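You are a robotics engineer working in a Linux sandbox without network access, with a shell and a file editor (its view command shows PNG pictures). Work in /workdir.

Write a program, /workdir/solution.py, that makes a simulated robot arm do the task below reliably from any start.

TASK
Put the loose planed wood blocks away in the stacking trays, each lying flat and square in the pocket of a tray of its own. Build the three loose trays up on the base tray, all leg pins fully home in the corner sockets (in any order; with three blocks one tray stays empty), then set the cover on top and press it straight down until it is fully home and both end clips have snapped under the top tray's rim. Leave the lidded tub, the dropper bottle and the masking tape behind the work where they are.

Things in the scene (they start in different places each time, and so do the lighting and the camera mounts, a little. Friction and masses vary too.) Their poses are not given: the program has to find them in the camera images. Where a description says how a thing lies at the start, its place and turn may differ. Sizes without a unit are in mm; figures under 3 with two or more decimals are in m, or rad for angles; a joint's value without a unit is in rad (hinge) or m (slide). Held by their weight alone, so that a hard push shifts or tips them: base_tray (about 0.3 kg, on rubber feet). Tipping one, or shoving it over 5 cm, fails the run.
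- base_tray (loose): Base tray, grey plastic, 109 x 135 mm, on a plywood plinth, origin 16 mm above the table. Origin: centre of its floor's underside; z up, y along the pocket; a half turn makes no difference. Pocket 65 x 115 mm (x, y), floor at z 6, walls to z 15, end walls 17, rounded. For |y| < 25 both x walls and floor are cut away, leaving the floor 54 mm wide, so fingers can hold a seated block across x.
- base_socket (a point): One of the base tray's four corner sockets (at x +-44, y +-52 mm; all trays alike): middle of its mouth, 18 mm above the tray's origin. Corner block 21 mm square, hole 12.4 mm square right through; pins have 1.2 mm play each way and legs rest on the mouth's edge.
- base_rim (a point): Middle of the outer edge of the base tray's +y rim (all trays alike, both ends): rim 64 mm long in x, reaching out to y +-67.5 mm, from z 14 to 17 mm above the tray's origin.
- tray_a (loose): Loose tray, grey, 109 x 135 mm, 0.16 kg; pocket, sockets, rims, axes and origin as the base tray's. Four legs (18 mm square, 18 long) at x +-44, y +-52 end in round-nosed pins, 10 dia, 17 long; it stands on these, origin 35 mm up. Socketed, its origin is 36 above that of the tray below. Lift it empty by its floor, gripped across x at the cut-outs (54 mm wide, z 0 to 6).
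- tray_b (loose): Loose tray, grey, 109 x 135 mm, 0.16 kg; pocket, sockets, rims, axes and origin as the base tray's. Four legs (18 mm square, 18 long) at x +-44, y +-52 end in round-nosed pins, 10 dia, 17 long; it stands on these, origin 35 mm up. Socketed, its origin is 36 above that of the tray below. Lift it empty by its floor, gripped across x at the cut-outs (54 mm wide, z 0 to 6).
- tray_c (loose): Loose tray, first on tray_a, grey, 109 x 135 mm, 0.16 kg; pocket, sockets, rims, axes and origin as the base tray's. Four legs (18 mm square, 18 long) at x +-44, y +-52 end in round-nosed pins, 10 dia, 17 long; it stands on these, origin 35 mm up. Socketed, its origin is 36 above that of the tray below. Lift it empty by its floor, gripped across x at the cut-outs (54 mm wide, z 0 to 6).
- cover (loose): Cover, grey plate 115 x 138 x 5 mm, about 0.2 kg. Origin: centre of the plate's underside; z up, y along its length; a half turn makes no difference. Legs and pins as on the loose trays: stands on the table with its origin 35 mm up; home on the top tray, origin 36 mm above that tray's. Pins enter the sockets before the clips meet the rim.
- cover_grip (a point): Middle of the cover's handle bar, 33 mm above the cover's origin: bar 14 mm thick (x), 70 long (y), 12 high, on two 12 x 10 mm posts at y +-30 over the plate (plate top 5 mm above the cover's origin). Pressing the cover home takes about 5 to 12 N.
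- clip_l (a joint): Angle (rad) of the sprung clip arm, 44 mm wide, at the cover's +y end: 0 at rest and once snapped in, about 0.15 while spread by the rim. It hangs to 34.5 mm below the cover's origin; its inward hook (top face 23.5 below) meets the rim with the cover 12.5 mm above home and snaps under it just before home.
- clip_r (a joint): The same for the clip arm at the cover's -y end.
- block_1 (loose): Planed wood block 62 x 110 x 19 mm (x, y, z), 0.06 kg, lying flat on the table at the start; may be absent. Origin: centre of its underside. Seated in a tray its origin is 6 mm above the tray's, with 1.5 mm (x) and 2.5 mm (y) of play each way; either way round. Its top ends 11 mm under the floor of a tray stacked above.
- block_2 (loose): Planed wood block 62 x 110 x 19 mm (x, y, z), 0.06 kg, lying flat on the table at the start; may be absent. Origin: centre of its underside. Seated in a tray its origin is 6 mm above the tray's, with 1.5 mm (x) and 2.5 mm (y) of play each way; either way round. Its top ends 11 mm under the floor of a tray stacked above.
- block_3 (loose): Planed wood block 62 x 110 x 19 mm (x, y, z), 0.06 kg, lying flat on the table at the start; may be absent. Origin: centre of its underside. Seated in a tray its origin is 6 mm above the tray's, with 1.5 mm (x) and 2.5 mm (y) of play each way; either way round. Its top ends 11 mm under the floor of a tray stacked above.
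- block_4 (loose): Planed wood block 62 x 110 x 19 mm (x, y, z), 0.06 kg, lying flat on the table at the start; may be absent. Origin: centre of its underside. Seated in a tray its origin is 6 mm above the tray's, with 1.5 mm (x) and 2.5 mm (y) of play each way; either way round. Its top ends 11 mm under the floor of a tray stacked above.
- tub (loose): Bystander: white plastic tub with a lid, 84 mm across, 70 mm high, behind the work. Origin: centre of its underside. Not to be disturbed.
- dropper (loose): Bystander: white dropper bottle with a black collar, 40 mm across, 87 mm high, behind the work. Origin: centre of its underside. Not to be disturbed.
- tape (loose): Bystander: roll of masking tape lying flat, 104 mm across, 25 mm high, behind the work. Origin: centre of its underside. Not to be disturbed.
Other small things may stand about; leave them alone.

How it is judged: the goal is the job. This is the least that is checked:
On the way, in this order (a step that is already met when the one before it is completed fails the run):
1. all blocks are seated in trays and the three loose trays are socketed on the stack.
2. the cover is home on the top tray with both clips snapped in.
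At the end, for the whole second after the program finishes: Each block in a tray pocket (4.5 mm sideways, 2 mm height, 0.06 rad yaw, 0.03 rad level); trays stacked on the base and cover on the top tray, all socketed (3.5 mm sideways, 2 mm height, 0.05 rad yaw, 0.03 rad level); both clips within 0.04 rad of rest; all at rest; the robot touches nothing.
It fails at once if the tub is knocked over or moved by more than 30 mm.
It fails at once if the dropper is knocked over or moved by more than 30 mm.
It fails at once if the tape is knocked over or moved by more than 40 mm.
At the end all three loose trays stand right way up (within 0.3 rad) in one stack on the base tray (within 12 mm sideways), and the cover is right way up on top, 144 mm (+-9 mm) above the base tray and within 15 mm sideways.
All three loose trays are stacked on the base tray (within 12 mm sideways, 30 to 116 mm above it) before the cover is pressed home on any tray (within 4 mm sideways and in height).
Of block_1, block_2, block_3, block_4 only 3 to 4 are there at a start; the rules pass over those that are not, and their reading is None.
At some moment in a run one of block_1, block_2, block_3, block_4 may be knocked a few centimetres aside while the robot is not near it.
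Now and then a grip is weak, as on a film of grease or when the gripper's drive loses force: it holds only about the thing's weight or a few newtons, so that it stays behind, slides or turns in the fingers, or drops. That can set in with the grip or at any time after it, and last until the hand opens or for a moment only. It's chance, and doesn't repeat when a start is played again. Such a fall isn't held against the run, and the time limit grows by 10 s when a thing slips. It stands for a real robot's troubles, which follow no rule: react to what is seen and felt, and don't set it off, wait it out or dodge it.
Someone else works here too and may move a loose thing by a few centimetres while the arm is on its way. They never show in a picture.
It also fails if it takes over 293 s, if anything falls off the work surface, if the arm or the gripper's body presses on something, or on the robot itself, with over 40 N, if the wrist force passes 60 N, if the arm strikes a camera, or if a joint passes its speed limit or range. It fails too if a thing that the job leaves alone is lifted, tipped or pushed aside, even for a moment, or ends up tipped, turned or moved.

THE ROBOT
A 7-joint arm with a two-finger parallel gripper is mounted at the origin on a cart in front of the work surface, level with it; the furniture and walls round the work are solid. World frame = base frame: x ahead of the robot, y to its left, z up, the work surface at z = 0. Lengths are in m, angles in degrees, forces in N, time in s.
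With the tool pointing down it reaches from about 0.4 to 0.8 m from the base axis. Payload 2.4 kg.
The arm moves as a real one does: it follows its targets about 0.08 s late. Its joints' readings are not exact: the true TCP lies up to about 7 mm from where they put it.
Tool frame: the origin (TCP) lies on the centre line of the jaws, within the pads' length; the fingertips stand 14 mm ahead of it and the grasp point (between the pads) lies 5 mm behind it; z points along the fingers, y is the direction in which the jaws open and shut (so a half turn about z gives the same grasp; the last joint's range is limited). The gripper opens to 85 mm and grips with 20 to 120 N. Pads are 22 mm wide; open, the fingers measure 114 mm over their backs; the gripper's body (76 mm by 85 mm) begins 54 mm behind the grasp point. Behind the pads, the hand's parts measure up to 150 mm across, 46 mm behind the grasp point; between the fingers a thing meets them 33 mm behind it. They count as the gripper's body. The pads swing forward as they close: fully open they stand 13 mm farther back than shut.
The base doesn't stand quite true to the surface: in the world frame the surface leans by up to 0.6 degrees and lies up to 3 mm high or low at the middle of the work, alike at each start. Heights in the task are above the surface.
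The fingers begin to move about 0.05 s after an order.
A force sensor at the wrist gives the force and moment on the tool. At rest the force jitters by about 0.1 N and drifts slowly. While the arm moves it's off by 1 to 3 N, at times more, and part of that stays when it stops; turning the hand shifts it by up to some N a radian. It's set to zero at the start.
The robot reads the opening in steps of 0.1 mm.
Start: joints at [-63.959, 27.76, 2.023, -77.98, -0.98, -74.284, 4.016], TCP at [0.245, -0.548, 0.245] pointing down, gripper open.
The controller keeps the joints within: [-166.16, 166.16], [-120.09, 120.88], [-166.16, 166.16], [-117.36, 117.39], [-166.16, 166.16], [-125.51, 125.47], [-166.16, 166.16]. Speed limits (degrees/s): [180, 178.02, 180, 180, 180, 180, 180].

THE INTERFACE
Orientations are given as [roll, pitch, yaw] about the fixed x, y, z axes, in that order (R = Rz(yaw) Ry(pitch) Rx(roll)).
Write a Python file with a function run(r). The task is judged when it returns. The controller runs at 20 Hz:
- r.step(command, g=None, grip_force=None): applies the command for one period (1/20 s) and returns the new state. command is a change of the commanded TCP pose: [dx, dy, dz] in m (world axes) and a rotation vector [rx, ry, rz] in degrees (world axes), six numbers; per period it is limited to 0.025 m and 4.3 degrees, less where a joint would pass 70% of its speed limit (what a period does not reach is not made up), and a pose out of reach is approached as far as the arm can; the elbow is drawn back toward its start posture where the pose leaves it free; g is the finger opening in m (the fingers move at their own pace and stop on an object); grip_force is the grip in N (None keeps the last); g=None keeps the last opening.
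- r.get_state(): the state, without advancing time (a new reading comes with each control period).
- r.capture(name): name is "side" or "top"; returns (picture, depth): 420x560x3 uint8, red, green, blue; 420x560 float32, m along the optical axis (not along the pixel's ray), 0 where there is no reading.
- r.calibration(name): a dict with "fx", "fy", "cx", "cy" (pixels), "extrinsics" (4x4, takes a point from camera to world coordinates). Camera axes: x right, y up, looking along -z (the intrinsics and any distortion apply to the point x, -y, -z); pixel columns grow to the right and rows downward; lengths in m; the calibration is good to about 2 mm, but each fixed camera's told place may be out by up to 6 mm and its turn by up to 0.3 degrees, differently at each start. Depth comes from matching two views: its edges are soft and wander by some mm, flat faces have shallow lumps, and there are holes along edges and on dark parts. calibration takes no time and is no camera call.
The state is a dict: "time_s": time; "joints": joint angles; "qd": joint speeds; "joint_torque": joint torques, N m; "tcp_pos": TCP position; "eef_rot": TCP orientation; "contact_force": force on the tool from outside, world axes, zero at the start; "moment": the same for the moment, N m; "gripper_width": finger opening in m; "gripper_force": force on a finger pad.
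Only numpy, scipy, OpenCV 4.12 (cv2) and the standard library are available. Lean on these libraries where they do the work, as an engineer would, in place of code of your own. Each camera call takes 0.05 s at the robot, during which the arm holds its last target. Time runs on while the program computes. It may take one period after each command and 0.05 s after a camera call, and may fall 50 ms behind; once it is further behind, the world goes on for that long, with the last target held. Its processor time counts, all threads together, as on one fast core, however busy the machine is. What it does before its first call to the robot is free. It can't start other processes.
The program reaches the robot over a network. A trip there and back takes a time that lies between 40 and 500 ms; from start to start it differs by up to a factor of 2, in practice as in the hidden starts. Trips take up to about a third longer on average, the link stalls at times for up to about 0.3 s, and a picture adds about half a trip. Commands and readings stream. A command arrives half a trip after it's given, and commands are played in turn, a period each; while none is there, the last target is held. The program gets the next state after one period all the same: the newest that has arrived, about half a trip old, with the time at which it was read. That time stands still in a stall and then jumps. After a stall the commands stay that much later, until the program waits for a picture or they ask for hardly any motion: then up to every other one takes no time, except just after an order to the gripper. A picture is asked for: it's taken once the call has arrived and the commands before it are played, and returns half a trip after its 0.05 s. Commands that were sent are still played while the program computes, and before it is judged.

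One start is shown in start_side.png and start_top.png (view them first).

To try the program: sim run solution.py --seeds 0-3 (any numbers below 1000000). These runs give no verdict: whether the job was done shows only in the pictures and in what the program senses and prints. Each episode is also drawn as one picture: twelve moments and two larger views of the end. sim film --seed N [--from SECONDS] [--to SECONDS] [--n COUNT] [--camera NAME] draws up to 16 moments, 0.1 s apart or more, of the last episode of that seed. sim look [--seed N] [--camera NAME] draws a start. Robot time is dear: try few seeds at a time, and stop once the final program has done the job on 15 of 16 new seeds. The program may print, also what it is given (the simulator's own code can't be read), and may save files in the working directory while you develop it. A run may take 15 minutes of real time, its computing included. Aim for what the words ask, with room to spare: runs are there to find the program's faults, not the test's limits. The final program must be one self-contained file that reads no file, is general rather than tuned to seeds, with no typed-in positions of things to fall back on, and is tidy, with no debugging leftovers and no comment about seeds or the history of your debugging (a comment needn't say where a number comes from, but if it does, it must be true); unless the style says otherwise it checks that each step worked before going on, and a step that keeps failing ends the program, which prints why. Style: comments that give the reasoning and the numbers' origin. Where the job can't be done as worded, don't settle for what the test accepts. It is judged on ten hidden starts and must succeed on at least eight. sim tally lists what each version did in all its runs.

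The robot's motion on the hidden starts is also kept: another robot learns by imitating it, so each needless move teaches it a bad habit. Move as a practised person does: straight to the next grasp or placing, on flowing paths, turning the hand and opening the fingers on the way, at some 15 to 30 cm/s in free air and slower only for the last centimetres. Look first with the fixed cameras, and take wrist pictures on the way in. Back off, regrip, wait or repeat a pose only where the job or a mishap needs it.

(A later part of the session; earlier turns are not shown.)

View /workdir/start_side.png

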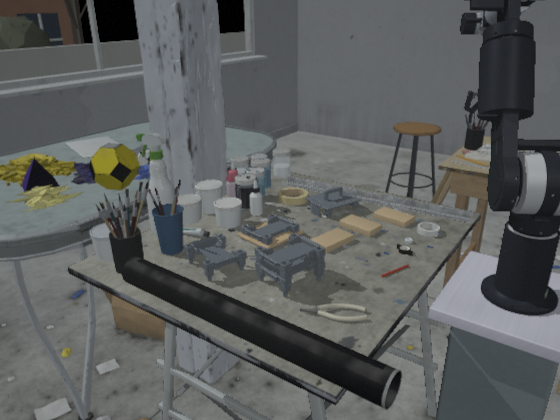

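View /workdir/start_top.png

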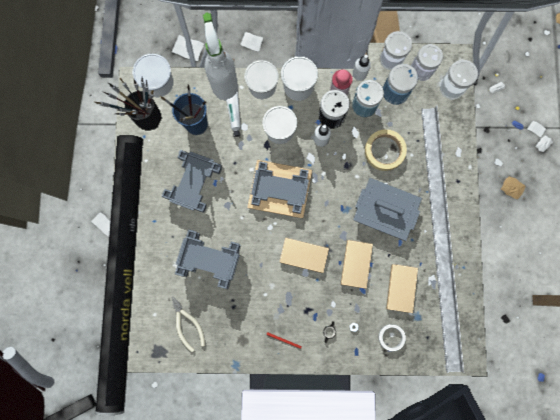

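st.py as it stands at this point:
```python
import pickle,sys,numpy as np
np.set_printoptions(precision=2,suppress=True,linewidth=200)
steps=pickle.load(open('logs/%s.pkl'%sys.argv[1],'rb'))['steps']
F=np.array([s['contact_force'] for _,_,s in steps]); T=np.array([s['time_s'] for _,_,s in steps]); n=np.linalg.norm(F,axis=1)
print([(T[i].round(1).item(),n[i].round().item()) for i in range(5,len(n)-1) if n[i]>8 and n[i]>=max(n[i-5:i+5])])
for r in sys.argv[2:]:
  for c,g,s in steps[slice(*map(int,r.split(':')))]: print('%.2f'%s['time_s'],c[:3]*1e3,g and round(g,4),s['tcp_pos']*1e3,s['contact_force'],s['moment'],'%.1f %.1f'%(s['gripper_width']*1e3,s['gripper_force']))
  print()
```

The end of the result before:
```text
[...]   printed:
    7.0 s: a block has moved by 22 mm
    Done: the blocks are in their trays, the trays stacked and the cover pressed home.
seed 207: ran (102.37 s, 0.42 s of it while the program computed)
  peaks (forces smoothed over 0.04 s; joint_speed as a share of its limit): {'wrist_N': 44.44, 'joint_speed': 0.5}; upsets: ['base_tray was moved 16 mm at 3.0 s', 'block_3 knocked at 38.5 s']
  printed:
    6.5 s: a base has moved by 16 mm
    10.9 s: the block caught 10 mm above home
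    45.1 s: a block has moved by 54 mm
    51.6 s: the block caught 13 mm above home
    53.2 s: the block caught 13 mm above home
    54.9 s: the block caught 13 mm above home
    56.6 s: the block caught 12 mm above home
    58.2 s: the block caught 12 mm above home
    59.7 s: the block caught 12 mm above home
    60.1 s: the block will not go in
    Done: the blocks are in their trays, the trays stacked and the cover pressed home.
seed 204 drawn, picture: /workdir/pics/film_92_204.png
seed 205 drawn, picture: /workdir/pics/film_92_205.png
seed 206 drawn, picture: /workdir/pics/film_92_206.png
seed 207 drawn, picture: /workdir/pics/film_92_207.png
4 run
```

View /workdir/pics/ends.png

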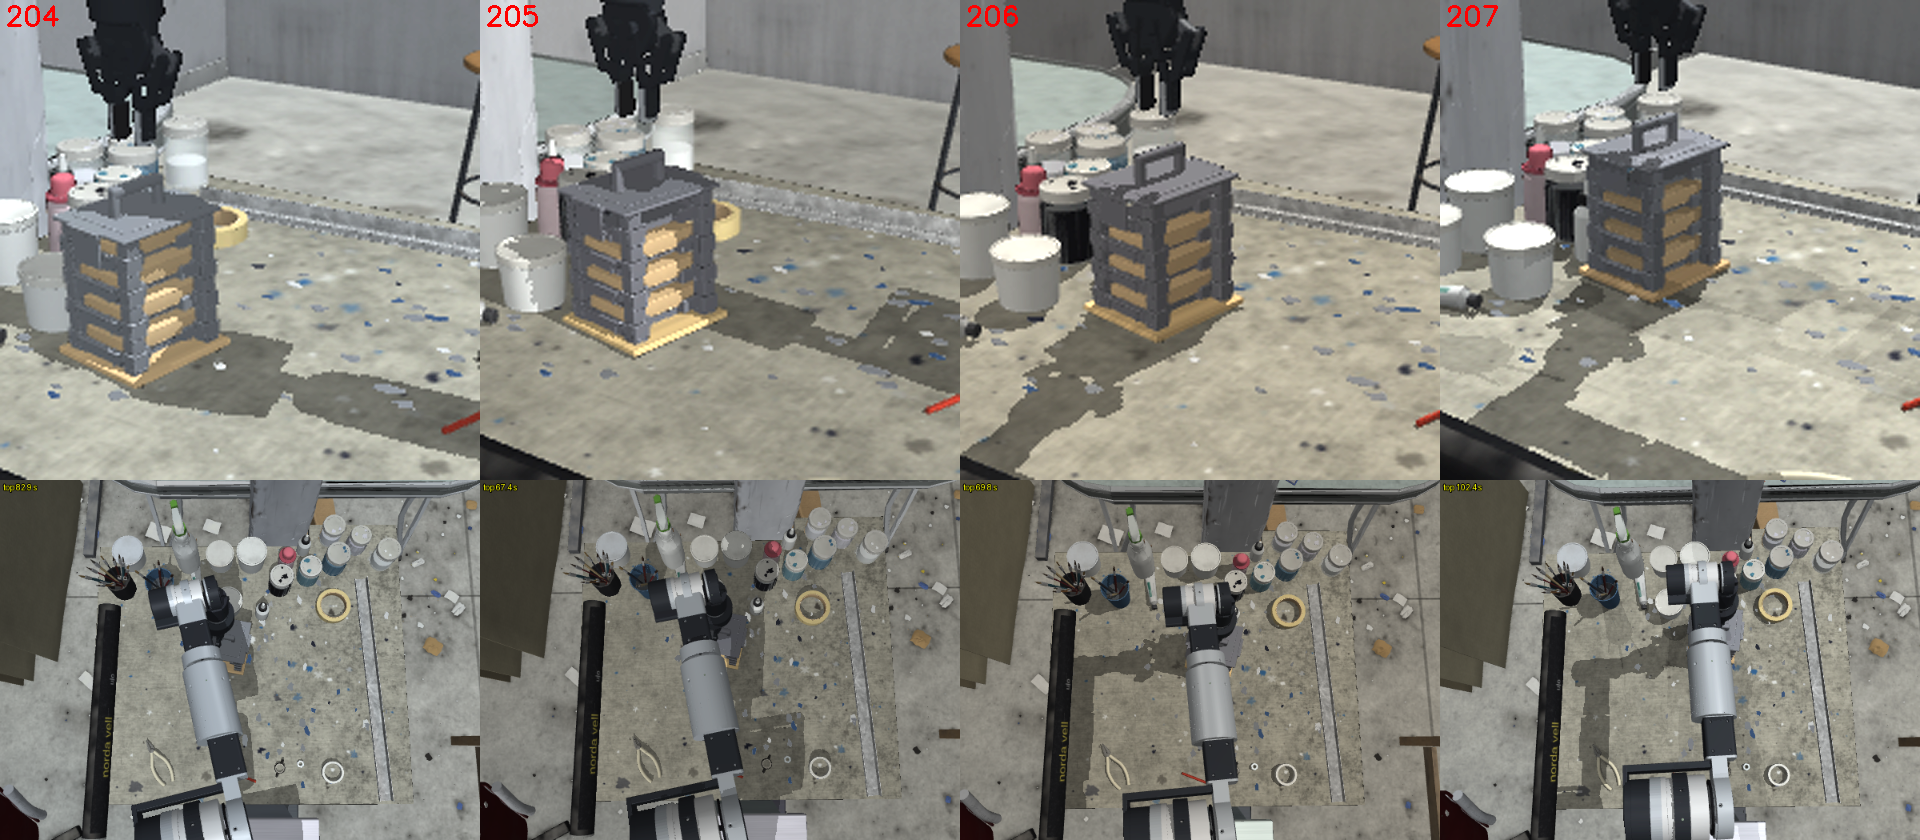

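```bash
cd /workdir && sim film --seed 207 --from 44 --to 66 --n 12 --camera side; sim run dev.py --seeds 207 2>&1 | tail -20
```

```text
picture: /workdir/pics/part_0_207.png
seed 207: ran (98.21 s, 0.47 s of it while the program computed)
  peaks (forces smoothed over 0.04 s; joint_speed as a share of its limit): {'wrist_N': 48.43, 'joint_speed': 0.5}; upsets: ['base_tray was moved 16 mm at 3.1 s', 'block_3 knocked at 38.5 s']
  printed:
    6.7 s: a base has moved by 17 mm
    43.0 s: a block has moved by 54 mm
    49.5 s: the block caught 12 mm above home
    51.0 s: the block caught 12 mm above home
    52.4 s: the block caught 12 mm above home
    54.2 s: the block caught 12 mm above home
    55.7 s: the block caught 12 mm above home
    57.3 s: the block caught 12 mm above home
    57.6 s: the block will not go in
    73.1 s: the block has shifted in the fingers
    Done: the blocks are in their trays, the trays stacked and the cover pressed home.
    log 35969_3957 wall [423.1985492706299, 143.23128938674927] 1668 34
seed 207 drawn, picture: /workdir/pics/film_93_207.png
1 run
```

```bash
cd /workdir && awk '$1>28 && $1<77' logs/35969_3957.txt | sed -E 's/ err \[[^]]*\]//' | cut -c1-250; python3 st.py 35969_3957
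```

View /workdir/pics/part_0_207.png

```text
 28.91 #475 c12   sight 0.86 [(33, 0), (53, 0), (32, 4)] dhand [-0.1   0.15 -0.12] doubt 0.8 dload [-0.17 -0.12 -0.44 -3.05  0.39  1.17] inhand [-0.34 -0.03  0.4  -0.69 -2.27 -0.4 ] 36ms
 28.91 #475 c12   sight 0.87 [(33, 0), (53, 0), (34, 4)] dhand [ 0.11  0.14 -0.05] doubt 0.8 dload [ -0.06  -1.34  -0.37 -31.48 -12.67   0.61] inhand [ -1.55  -0.     0.39 -16.02 -29.29  -0.18] 31ms
 28.91 #475 c12    refine side base d [ 0.    0.26 -0.59  0.    0.   -0.02] score 0.99 n 70  16ms
 28.91 #475 c12    refine side tray d [ 0.54  0.42 -0.16  0.    0.   -3.76] score 0.97 n 29  27ms
 30.92 #515 c12   FEEL h 1.97 aside [-0.4   0.01] w [-4.63  1.14 10.66] maxlat 4.8 n 40
 31.12 #519 c12 FETCH tray [ 614.07 -198.9    35.  ] 120 room [362.7  77. ]
 33.13 #550 c13   sight 0.98 [(29, 1), (50, 0)] dhand [-0.14 -0.19  0.32] doubt 0.8  16ms
 33.13 #550 c13    refine side tray d [ 0.52 -0.77  0.    0.    0.    5.36] score 0.97 n 122  12ms
 33.13 #550 c13    refine side block d [ 0.6  -0.17  1.11  0.    0.   -9.31] score 0.95 n 19  7ms
 34.53 #571 c14    refine top tray d [ 0.74 -0.1   0.    0.    0.   -3.36] score 0.91 n 108  19ms
 34.53 #571 c14    refine top block d [ 0.41 -0.42  0.29  0.    0.   -0.22] score 0.98 n 54  8ms
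 34.53 #571 c14    refine top cover d [-0.02 -0.09  0.    0.    0.    1.75] score 0.98 n 172  7ms
 34.53 #571 c14    refine top block d [-0.03  0.2   0.    0.    0.    2.41] score 0.99 n 78  7ms
 34.53 #571 c14    refine top tray d [-0.08 -0.01  0.    0.    0.   -1.43] score 1.00 n 244  7ms
 34.98 #580 c14 DELIVER w 52.7 f 41.9
 37.16 #614 c15   sight 0.94 [(31, 0), (56, 0), (76, 4)] dhand [ 0.48 -0.06 -0.07] doubt 0.8 dload [ 0.5  -0.17  0.63 -0.57 -0.6  -0.59] inhand [-0.32  0.04  0.04 -0.51  0.79  0.25] 44ms
 37.16 #614 c15   sight 0.98 [(31, 0), (56, 0), (81, 1)] dhand [ 0.18  0.21 -0.14] doubt 0.8 dload [ 0.21  0.47  1.57 -6.06 -6.48 -0.2 ] inhand [ 0.06 -0.   -0.97 -7.12 -3.89  0.08] 52ms
 37.16 #614 c15    refine side base d [ 0.28  0.43 -0.62  0.    0.    5.  ] score 0.99 n 73  15ms
 37.16 #614 c15    refine side block d [ 0.6  -0.09  0.98  0.    0.   -0.08] score 0.93 n 13  12ms
 40.25 #676 c15   FEEL h 0.68 aside [-0.57  0.28] w [-0.66  1.26  5.37] maxlat 1.6 n 62
 40.47 #680 c15 FETCH block [ 433.44 -236.08    0.  ] 101 room [317.45  85.  ]
 43.03 #724 c16   sight 0.99 [(32, 0), (40, 0)] dhand [-0.36 -0.05 -0.15] doubt 0.8  19ms
 43.03 #724 c16    refine side block d [ 3.    0.57  0.    0.    0.   -5.38] score 0.02 n 53  12ms
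 43.03 #724 c16    refine side block d [ -2.44   3.67   0.     0.     0.   130.25] score 0.99 n 73  12ms
 43.03 #724 c16 NOTE a block has moved by 54 mm
 43.03 #724 c16    refine side tray d [  0.2   -0.02   0.14   0.     0.   -16.69] score 0.98 n 64  12ms
 44.24 #741 c17   sight 0.80 [(18, 13), (43, 1)] dhand [-0.89  0.15 -0.2 ] doubt 0.8  16ms
 44.24 #741 c17    refine side block d [-0.34  0.27  0.    0.    0.    8.68] score 0.99 n 74  7ms
 44.24 #741 c17    refine side tray d [  0.23  -0.09   0.32   0.     0.   -15.64] score 0.94 n 67  15ms
 45.47 #758 c18    refine top tray d [ 0.29 -1.04  0.    0.    0.   -3.26] score 0.95 n 139  11ms
 45.47 #758 c18    refine top tray d [-0.14  0.01  0.71  0.    0.    0.07] score 0.95 n 138  8ms
 45.47 #758 c18    refine top cover d [ 0.02  0.07  0.    0.    0.   -1.  ] score 0.98 n 172  7ms
 45.47 #758 c18    refine top tray d [ 0.01 -0.03  0.    0.    0.   -0.95] score 1.00 n 247  8ms
 45.76 #764 c18 DELIVER w 64.5 f 21.1
 48.40 #809 c19   sight 0.96 [(35, 0), (57, 0), (45, 1)] dhand [ 0.11 -0.78 -0.08] doubt 0.8 dload [-0.25 -2.28  0.71  8.09 -1.18 -2.85] inhand [-2.24 -0.16  2.42 -2.09  1.35  1.13] 23ms
 48.40 #809 c19   sight 0.98 [(34, 0), (57, 0), (46, 0)] dhand [0.27 0.21 0.09] doubt 0.8 dload [-0.31 -4.61  0.21 37.4   2.08 -1.46] inhand [-5.54 -0.01  3.09  6.88 31.59  0.42] 23ms
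 48.40 #809 c19    refine side base d [ 0.13  0.4  -0.75  0.    0.    3.12] score 0.99 n 73  12ms
 48.40 #809 c19    refine side tray d [ 0.68  0.56 -0.17  0.    0.   -5.68] score 0.97 n 31  11ms
 49.48 #831 c19   FEEL h 12.13 aside [0. 0.] w [-3.35  1.12 18.6 ] maxlat 4.2 n 22
 49.48 #831 c19 NOTE the block caught 12 mm above home
 51.04 #862 c19   FEEL h 12.02 aside [-0.12  0.02] w [-5.42  1.18 15.53] maxlat 6.4 n 24
 51.04 #862 c19 NOTE the block caught 12 mm above home
 52.38 #892 c19   FEEL h 12.06 aside [-0.43  0.17] w [-3.79  1.03  8.21] maxlat 2.8 n 23
 52.38 #892 c19 NOTE the block caught 12 mm above home
 54.24 #926 c19   FEEL h 11.96 aside [-0.75  0.25] w [-4.47  1.21  9.6 ] maxlat 4.9 n 27
 54.24 #926 c19 NOTE the block caught 12 mm above home
 55.73 #956 c19   FEEL h 12.04 aside [-0.93  0.28] w [-4.53  1.45 11.49] maxlat 3.8 n 23
 55.73 #956 c19 NOTE the block caught 12 mm above home
 57.29 #987 c19   FEEL h 11.97 aside [-1.22  0.29] w [-4.64  1.13 10.49] maxlat 4.3 n 24
 57.29 #987 c19 NOTE the block caught 12 mm above home
 57.64 #994 c19 NOTE the block will not go in
 57.64 #994 c19 RECOVER
 64.02 #1112 c20    refine side block d [  -1.93   -7.09    0.      0.      0.   -111.94] score 0.99 n 68  12ms
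 66.47 #1147 c22    refine side block d [ -0.68  -0.94   1.91  32.52  28.03 -62.23] score 1.00 n 204  35ms
 66.47 #1147 c22    refine side block d [  13.35   -2.12  -11.59 -203.79 -689.42   18.8 ] score 0.53 n 29  40ms
 66.47 #1147 c22    refine side block d [   2.93   -7.94   -8.71 -331.61  441.27 -113.88] score 0.23 n 89  31ms
 66.47 #1147 c22    refine side block d [0.05 0.   0.   0.   0.   0.44] score 1.00 n 202  12ms
 66.47 #1147 c22    refine side cover d [-0.04  0.02  0.    0.    0.    0.29] score 0.98 n 172  7ms
 66.47 #1147 c22    refine side tray d [ 0.03  0.06  0.    0.    0.   -0.32] score 1.00 n 245  8ms
 66.47 #1147 c22    refine side tray d [ 0.01 -0.01  0.    0.    0.    0.1 ] score 0.96 n 137  16ms
 66.47 #1147 c22    refine side tray d [-0.11  0.03  0.58  0.    0.    0.15] score 0.96 n 137  15ms
 66.47 #1147 c22    refine side tray d [  0.4    0.24  -0.2    0.     0.   -12.67] score 0.99 n 67  12ms
 66.47 #1147 c22 recovered [ 403.37 -288.94    0.  ] tilt 0.00 False
 66.47 #1147 c22 FETCH block [ 403.37 -288.94    0.  ] 94 room [362.02  85.  ]
 68.47 #1177 c23   sight 0.99 [(29, 0), (41, 0)] dhand [-0.26 -0.06 -0.32] doubt 0.9  23ms
 68.47 #1177 c23    refine side block d [ 0.34 -0.7   0.    0.    0.   13.85] score 0.99 n 75  12ms
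 68.47 #1177 c23    refine side tray d [  0.45   0.16  -0.04   0.     0.   -12.07] score 0.97 n 65  15ms
 69.72 #1194 c24    refine top tray d [ 0.03 -0.04  0.    0.    0.   -0.21] score 0.95 n 137  18ms
 69.72 #1194 c24    refine top tray d [-0.1   0.02  0.52  0.    0.    0.19] score 0.95 n 137  15ms
 69.72 #1194 c24    refine top cover d [ 0.08 -0.01  0.    0.    0.   -0.77] score 0.98 n 172  11ms
 69.72 #1194 c24    refine top tray d [-0.02 -0.04  0.    0.    0.   -0.  ] score 1.00 n 246  15ms
 70.41 #1201 c25   sight 0.98 [(29, 2), (33, 1), (63, 0)] dhand [-0.04  0.16 -0.05] doubt 0.9 dload [-0.01  0.16 -0.08 -1.09 -0.43  0.06] inhand [-0.35 -0.   -0.18 -0.66 -2.03 -0.05] 32ms
 70.41 #1201 c25   sight 0.98 [(29, 2), (33, 1), (63, 0)] dhand [ 0.03 -0.04 -0.11] doubt 0.9 dload [ 0.06 -0.04 -0.23 -5.92 -2.59  0.19] inhand [-0.34  0.   -0.1  -5.76 -0.18 -0.08] 28ms
 70.41 #1201 c25 DELIVER w 62.9 f 31.9
 73.06 #1247 c26   sight 0.97 [(35, 0), (57, 0), (33, 0)] dhand [-0.23  0.51 -0.07] doubt 0.8 dload [-0.23  0.59 -0.96 -5.78  4.23  1.19] inhand [-0.24 -0.03  0.71  4.19 -6.13 -0.49] 35ms
 73.06 #1247 c26   sight 0.98 [(34, 0), (57, 0), (47, 0)] dhand [0.28 0.24 0.03] doubt 0.8 dload [ 0.13 -1.1  -2.88 -8.06 43.49  0.39] inhand [ -1.7   -0.     2.73  41.86 -15.43  -0.17] 36ms
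 73.06 #1247 c26 NOTE the block has shifted in the fingers
 73.06 #1247 c26    refine side base d [ 0.14  0.41 -0.77  0.    0.    2.69] score 0.99 n 74  11ms
 73.06 #1247 c26    refine side tray d [ 0.65  0.52 -0.09  0.    0.   -4.31] score 0.91 n 32  12ms
 75.32 #1292 c26   FEEL h -0.30 aside [-0.02  0.01] w [-1.02  0.3   5.76] maxlat 1.9 n 45
 75.52 #1296 c26 FETCH tray [403.1  228.33  35.  ] 126 room [288.4  77. ]
[(7.2, 21.0), (12.0, 16.0), (22.7, 14.0), (31.1, 19.0), (40.5, 14.0), (45.9, 35.0), (49.5, 23.0), (51.0, 25.0), (52.6, 18.0), (54.2, 18.0), (55.7, 16.0), (57.3, 17.0), (63.5, 15.0), (70.0, 12.0), (70.9, 45.0), (75.5, 13.0), (80.0, 12.0), (85.2, 13.0), (95.5, 32.0)]
```

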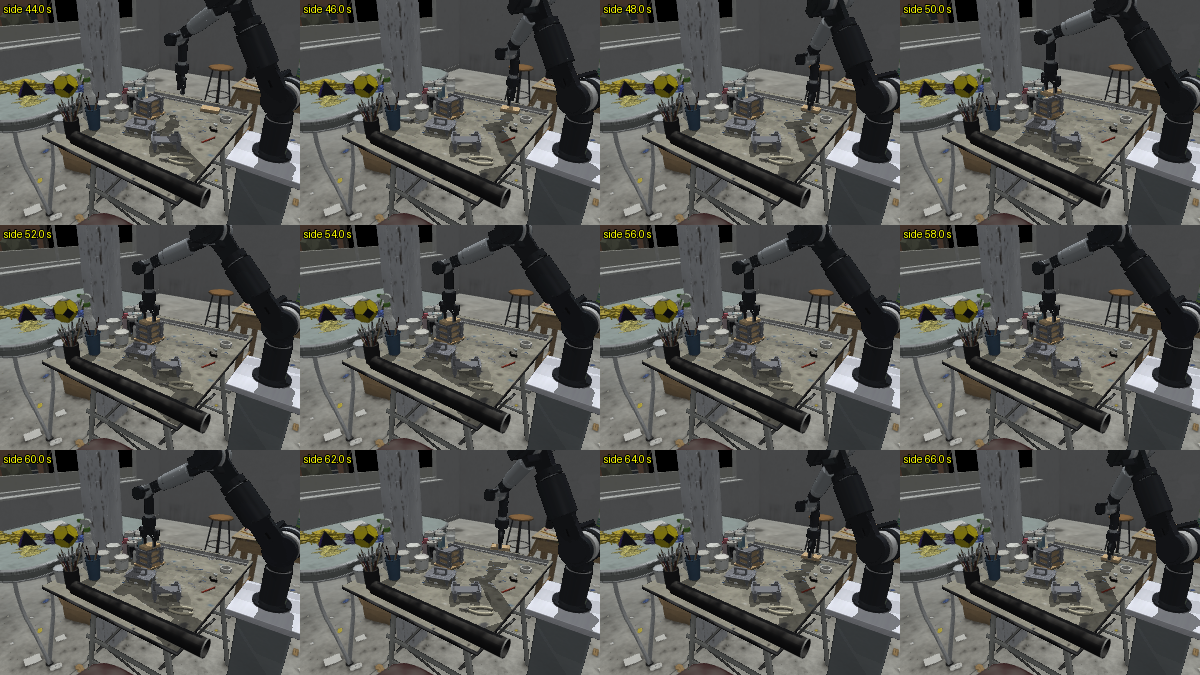

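```bash
cd /workdir && python3 st.py 35969_3957 750:785 1188:1222 | cut -c1-140; python3 - <<'E'
import pickle,glob,cv2,numpy as np
caps=sum([pickle.load(open(f,'rb')) for f in sorted(glob.glob('logs/35969_3957.c*'))],[])
t=[]
for c in (14,18,21): t.append(cv2.resize(caps[c][1][0][210:350,330:490,::-1],None,fx=4,fy=4,interpolation=cv2.INTER_CUBIC))
s=[]
for c in (17,20,25): s.append(cv2.resize(cv2.convertScaleAbs(caps[c][1][0][150:255,350:470,::-1],alpha=1.4),(640,560),interpolation=cv2.INTER_CUBIC))
cv2.imwrite('pics/y.png',np.vstack([np.hstack(t),np.hstack(s)]))
E
```

View /workdir/pics/y.png

```text
[(7.2, 21.0), (12.0, 16.0), (22.7, 14.0), (31.1, 19.0), (40.5, 14.0), (45.9, 35.0), (49.5, 23.0), (51.0, 25.0), (52.6, 18.0), (54.2, 18.0), 
44.73 [ 0.01  0.05 -3.28] None [ 410.02 -277.93   37.55] [-0.06  0.16  0.5 ] [-0.    0.02  0.01] 85.0 0.0
44.77 [ 0.01  0.04 -2.84] None [ 410.25 -277.94   34.85] [-0.16  0.35  0.15] [-0.01 -0.01  0.01] 85.0 0.0
44.83 [ 0.01  0.03 -2.07] None [ 410.26 -277.76   31.47] [0.05 0.3  0.31] [ 0.    0.01 -0.01] 85.0 0.0
44.88 [ 0.    0.02 -1.2 ] None [ 410.16 -277.63   27.91] [-0.33  0.67  0.43] [0.   0.01 0.01] 85.0 0.0
44.92 [ 0.    0.01 -0.53] None [ 410.   -277.64   24.26] [-0.56  0.15  0.26] [-0.    0.02  0.  ] 85.0 0.0
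44.98 [ 0.    0.   -0.22] None [ 409.75 -277.65   20.7 ] [-0.25  0.01  0.13] [-0.    0.04  0.  ] 85.0 0.0
45.03 [0. 0. 0.] None [ 409.47 -277.62   17.02] [-0.4   0.16 -0.04] [0.   0.02 0.  ] 85.0 0.0
45.08 [0. 0. 0.] 0.066 [ 409.32 -277.53   14.62] [-0.6  -0.02 -0.22] [-0.01  0.02  0.01] 85.0 0.0
45.51 [0. 0. 0.] 0.064 [ 411.26 -282.41   14.49] [-1.77 -8.11 14.5 ] [-2.01  0.11 -0.18] 66.1 7.3
45.55 [0. 0. 0.] 0.062 [ 411.26 -282.42   14.49] [-1.8  -8.1  14.43] [-2.02  0.09 -0.19] 66.1 7.3
45.61 [0. 0. 0.] 0.06 [ 411.26 -282.42   14.49] [-1.81 -8.11 14.44] [-2.03  0.1  -0.16] 66.1 7.3
45.67 [0. 0. 0.] 0.057 [ 411.26 -282.42   14.49] [-1.84 -8.18 14.48] [-2.02  0.12 -0.17] 66.1 7.3
45.72 [0. 0. 0.] 0.05 [ 411.31 -282.53   14.53] [ -1.76 -12.06  18.53] [-2.77  0.13 -0.22] 65.6 10.1
45.76 [0. 0. 0.] 0.05 [ 411.31 -282.63   14.84] [-3.16 -6.75 27.03] [-2.07  0.26 -0.36] 64.5 21.1
45.82 [0.   0.   0.23] None [ 411.24 -282.61   15.26] [-1.57  1.41 31.15] [-0.74 -0.25 -0.34] 63.8 36.5
45.87 [0.   0.   0.65] None [ 411.28 -282.1    15.62] [-3.45 -0.26 34.54] [-1.24  0.24 -0.1 ] 63.3 40.6
45.92 [0.   0.   1.57] None [ 411.35 -281.96   15.83] [-4.75 -1.54 31.19] [-1.34  0.53 -0.15] 63.3 39.3
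45.97 [0.11 0.1  2.95] None [ 411.36 -281.97   15.89] [-4.99 -1.26 30.97] [-1.29  0.58 -0.14] 63.3 39.4
46.01 [0.62 0.61 4.58] None [ 411.37 -281.97   15.88] [-5.32 -1.27 31.11] [-1.29  0.6  -0.16] 63.3 39.5
46.06 [1.81 1.78 6.  ] None [ 411.38 -281.97   15.93] [-5.31 -1.53 29.51] [-1.3   0.63 -0.15] 63.3 38.9
46.11 [3.3  3.24 7.01] None [ 411.37 -281.94   16.09] [-4.61 -2.67 24.05] [-1.33  0.56 -0.14] 63.2 36.9
46.16 [4.86 4.77 7.62] None [ 411.29 -281.83   16.45] [-2.39 -5.27 12.61] [-1.46  0.26 -0.1 ] 63.1 32.6
46.21 [6.28 6.16 7.92] None [ 410.87 -280.69   17.17] [ 0.29  0.22 -1.27] [-0.01 -0.03 -0.01] 62.8 31.6
46.27 [7.38 7.25 7.92] None [ 409.54 -277.89   19.41] [-0.69  0.82 -1.6 ] [0.01 0.03 0.  ] 62.8 31.5
46.31 [8.09 7.95 7.65] None [ 409.32 -276.25   22.73] [-0.75  0.35 -1.19] [-0.03  0.06  0.  ] 62.8 31.5
46.36 [8.49 8.34 7.23] None [ 410.42 -273.82   28.54] [-1.25  0.68 -0.85] [ 0.    0.09 -0.01] 62.8 31.5
46.42 [8.71 8.56 6.82] None [ 414.64 -270.31   36.79] [-1.19  0.77 -1.21] [-0.06  0.05  0.  ] 62.8 31.6
46.47 [8.86 8.7  6.47] None [ 420.16 -265.69   44.72] [-0.61 -0.28 -0.36] [-0.05  0.05 -0.  ] 62.8 31.6
46.51 [8.98 8.82 6.13] None [ 425.85 -260.59   51.59] [-0.59 -0.45 -0.4 ] [-0.04  0.04 -0.01] 62.8 31.6
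46.56 [9.07 8.91 5.85] None [ 433.66 -253.29   59.77] [-0.91  0.31 -0.8 ] [-0.01  0.01 -0.02] 62.8 31.6
46.62 [9.16 9.   5.58] None [ 443.62 -243.74   68.9 ] [-0.99  0.98 -0.99] [-0.    0.03  0.  ] 62.8 31.6
46.65 [9.23 9.07 5.34] None [ 449.51 -238.01   73.82] [-1.44  0.39 -0.39] [-0.01  0.01 -0.01] 62.8 31.6
46.70 [9.3  9.14 5.1 ] None [ 458.44 -229.25   80.79] [-1.88 -0.37  0.57] [-0.02  0.01  0.01] 62.8 31.6
46.76 [9.36 9.19 4.89] None [ 468.9  -218.91   88.35] [-1.1   0.9  -0.39] [0.   0.02 0.  ] 62.8 31.6
46.82 [9.42 9.25 4.64] None [ 479.42 -208.5    95.42] [-0.01 -0.48  0.06] [-0.01  0.02 -0.01] 62.8 31.6

69.06 [ 0.01  0.03 -2.05] None [ 407.39 -282.29   33.28] [ 0.13 -0.34  0.39] [-0.02  0.03  0.01] 85.0 0.0
69.12 [ 0.01  0.02 -1.18] None [ 407.52 -282.39   29.16] [-0.45  0.32  0.15] [-0.01  0.02 -0.01] 85.0 0.0
69.18 [ 0.    0.01 -0.52] None [ 407.43 -282.43   24.16] [-0.31  0.2   0.54] [-0.01  0.01  0.  ] 85.0 0.0
69.22 [ 0.    0.   -0.21] None [ 407.25 -282.45   21.13] [-0.05  0.61  0.6 ] [-0.01  0.01 -0.  ] 85.0 0.0
69.27 [0. 0. 0.] None [ 407.08 -282.4    18.31] [-0.03  0.43  0.18] [0.01 0.01 0.  ] 85.0 0.0
69.30 [0. 0. 0.] 0.066 [ 406.98 -282.33   16.3 ] [-0.03  0.14 -0.19] [ 0.01  0.02 -0.  ] 85.0 0.0
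69.77 [0. 0. 0.] 0.064 [ 407.36 -282.76   11.56] [-0.86 -2.45  1.64] [-0.51  0.09 -0.05] 66.0 1.2
69.79 [0. 0. 0.] 0.062 [ 407.35 -282.78   11.54] [-0.43 -2.01  1.82] [-0.46 -0.   -0.02] 66.0 1.1
69.83 [0. 0. 0.] 0.06 [ 407.35 -282.79   11.55] [-0.3  -1.95  1.73] [-0.42 -0.02 -0.03] 66.0 1.0
69.90 [0. 0. 0.] 0.057 [ 407.35 -282.78   11.55] [-0.46 -1.89  1.73] [-0.43  0.02 -0.02] 66.0 1.0
69.97 [0. 0. 0.] 0.05 [ 407.36 -282.79   11.62] [-0.68 -1.9   0.26] [-0.37  0.05 -0.04] 66.0 1.0
70.00 [0. 0. 0.] 0.05 [ 407.47 -283.33   11.83] [-1.73 -9.14  5.86] [-1.71  0.29 -0.14] 64.6 3.9
70.05 [0. 0. 0.] 0.05 [ 407.46 -283.62   12.21] [-1.35 -1.85 11.94] [-0.52  0.11 -0.25] 63.1 30.4
70.47 [0.   0.   0.23] None [ 407.47 -283.59   12.38] [-0.87 -4.84  3.45] [-0.95  0.13 -0.24] 62.9 32.0
70.53 [0.   0.   0.65] None [ 407.47 -283.58   12.38] [-1.17 -5.34  3.51] [-1.1   0.17 -0.24] 62.9 31.9
70.57 [0.   0.   1.57] None [ 407.47 -283.58   12.38] [-1.08 -5.5   3.49] [-1.09  0.17 -0.22] 62.9 31.9
70.62 [0.   0.   2.97] None [ 407.47 -283.58   12.38] [-1.11 -5.42  3.42] [-1.11  0.16 -0.24] 62.9 31.9
70.64 [0.28 0.27 4.66] None [ 407.47 -283.58   12.38] [-1.11 -5.4   3.34] [-1.1   0.16 -0.23] 62.9 31.9
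70.68 [1.66 1.61 6.11] None [ 407.47 -283.58   12.38] [-1.18 -5.54  3.43] [-1.1   0.16 -0.24] 62.9 31.9
70.78 [3.37 3.27 6.97] None [ 407.45 -283.55   12.52] [ 1.61 -8.03 -4.16] [-1.39 -0.24 -0.19] 62.8 33.8
70.82 [4.98 4.83 7.49] None [ 407.44 -283.5    12.86] [  4.22 -11.59 -21.74] [-1.54 -0.69 -0.18] 62.6 38.0
70.87 [6.39 6.19 7.79] None [ 407.38 -283.45   13.65] [  5.64 -19.02 -31.6 ] [-2.7  -0.9  -0.38] 62.2 47.4
70.92 [7.46 7.23 7.84] None [ 407.06 -283.34   15.94] [  7.19 -23.19 -38.08] [-3.01 -1.22 -0.43] 61.7 44.8
70.97 [8.15 7.9  7.63] None [ 405.37 -279.98   21.99] [-1.04  0.24 -1.4 ] [ 0.03  0.06 -0.01] 61.2 35.1
71.03 [8.52 8.26 7.28] None [ 407.25 -276.29   29.59] [-1.31 -0.01 -1.26] [0.   0.1  0.01] 61.2 35.1
71.07 [8.72 8.46 6.93] None [ 411.73 -273.27   36.64] [-1.46 -0.69 -1.15] [-0.07  0.05 -0.  ] 61.2 35.1
71.10 [8.86 8.59 6.62] None [ 416.01 -269.96   42.34] [-0.91 -0.5   0.46] [-0.07  0.06  0.  ] 61.2 35.1
71.17 [8.97 8.7  6.3 ] None [ 425.83 -261.55   53.19] [0.9  0.59 1.52] [ 0.06 -0.05  0.01] 61.2 35.1
71.22 [9.06 8.78 6.07] None [ 432.72 -255.2    59.86] [-1.16 -1.22 -0.44] [-0.05  0.03  0.01] 61.2 35.1
71.27 [9.15 8.87 5.8 ] None [ 439.78 -247.8    66.52] [-0.45 -1.09  0.1 ] [-0.05  0.06 -0.  ] 61.2 35.1
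71.31 [9.21 8.93 5.6 ] None [ 446.64 -240.97   72.29] [-0.55 -0.85 -0.7 ] [-0.02  0.03  0.01] 61.2 35.1
71.37 [9.28 9.   5.37] None [ 457.17 -230.93   80.37] [ 0.41 -0.47  0.11] [-0.01  0.03 -0.01] 61.2 35.1
71.42 [9.34 9.06 5.16] None [ 466.36 -222.16   87.03] [-0.48 -0.16  0.27] [0.01 0.02 0.  ] 61.2 35.1
71.46 [9.4  9.11 4.95] None [ 473.97 -214.82   92.3 ] [-1.39  0.2   0.01] [-0.  0.  0.] 61.2 35.1
```

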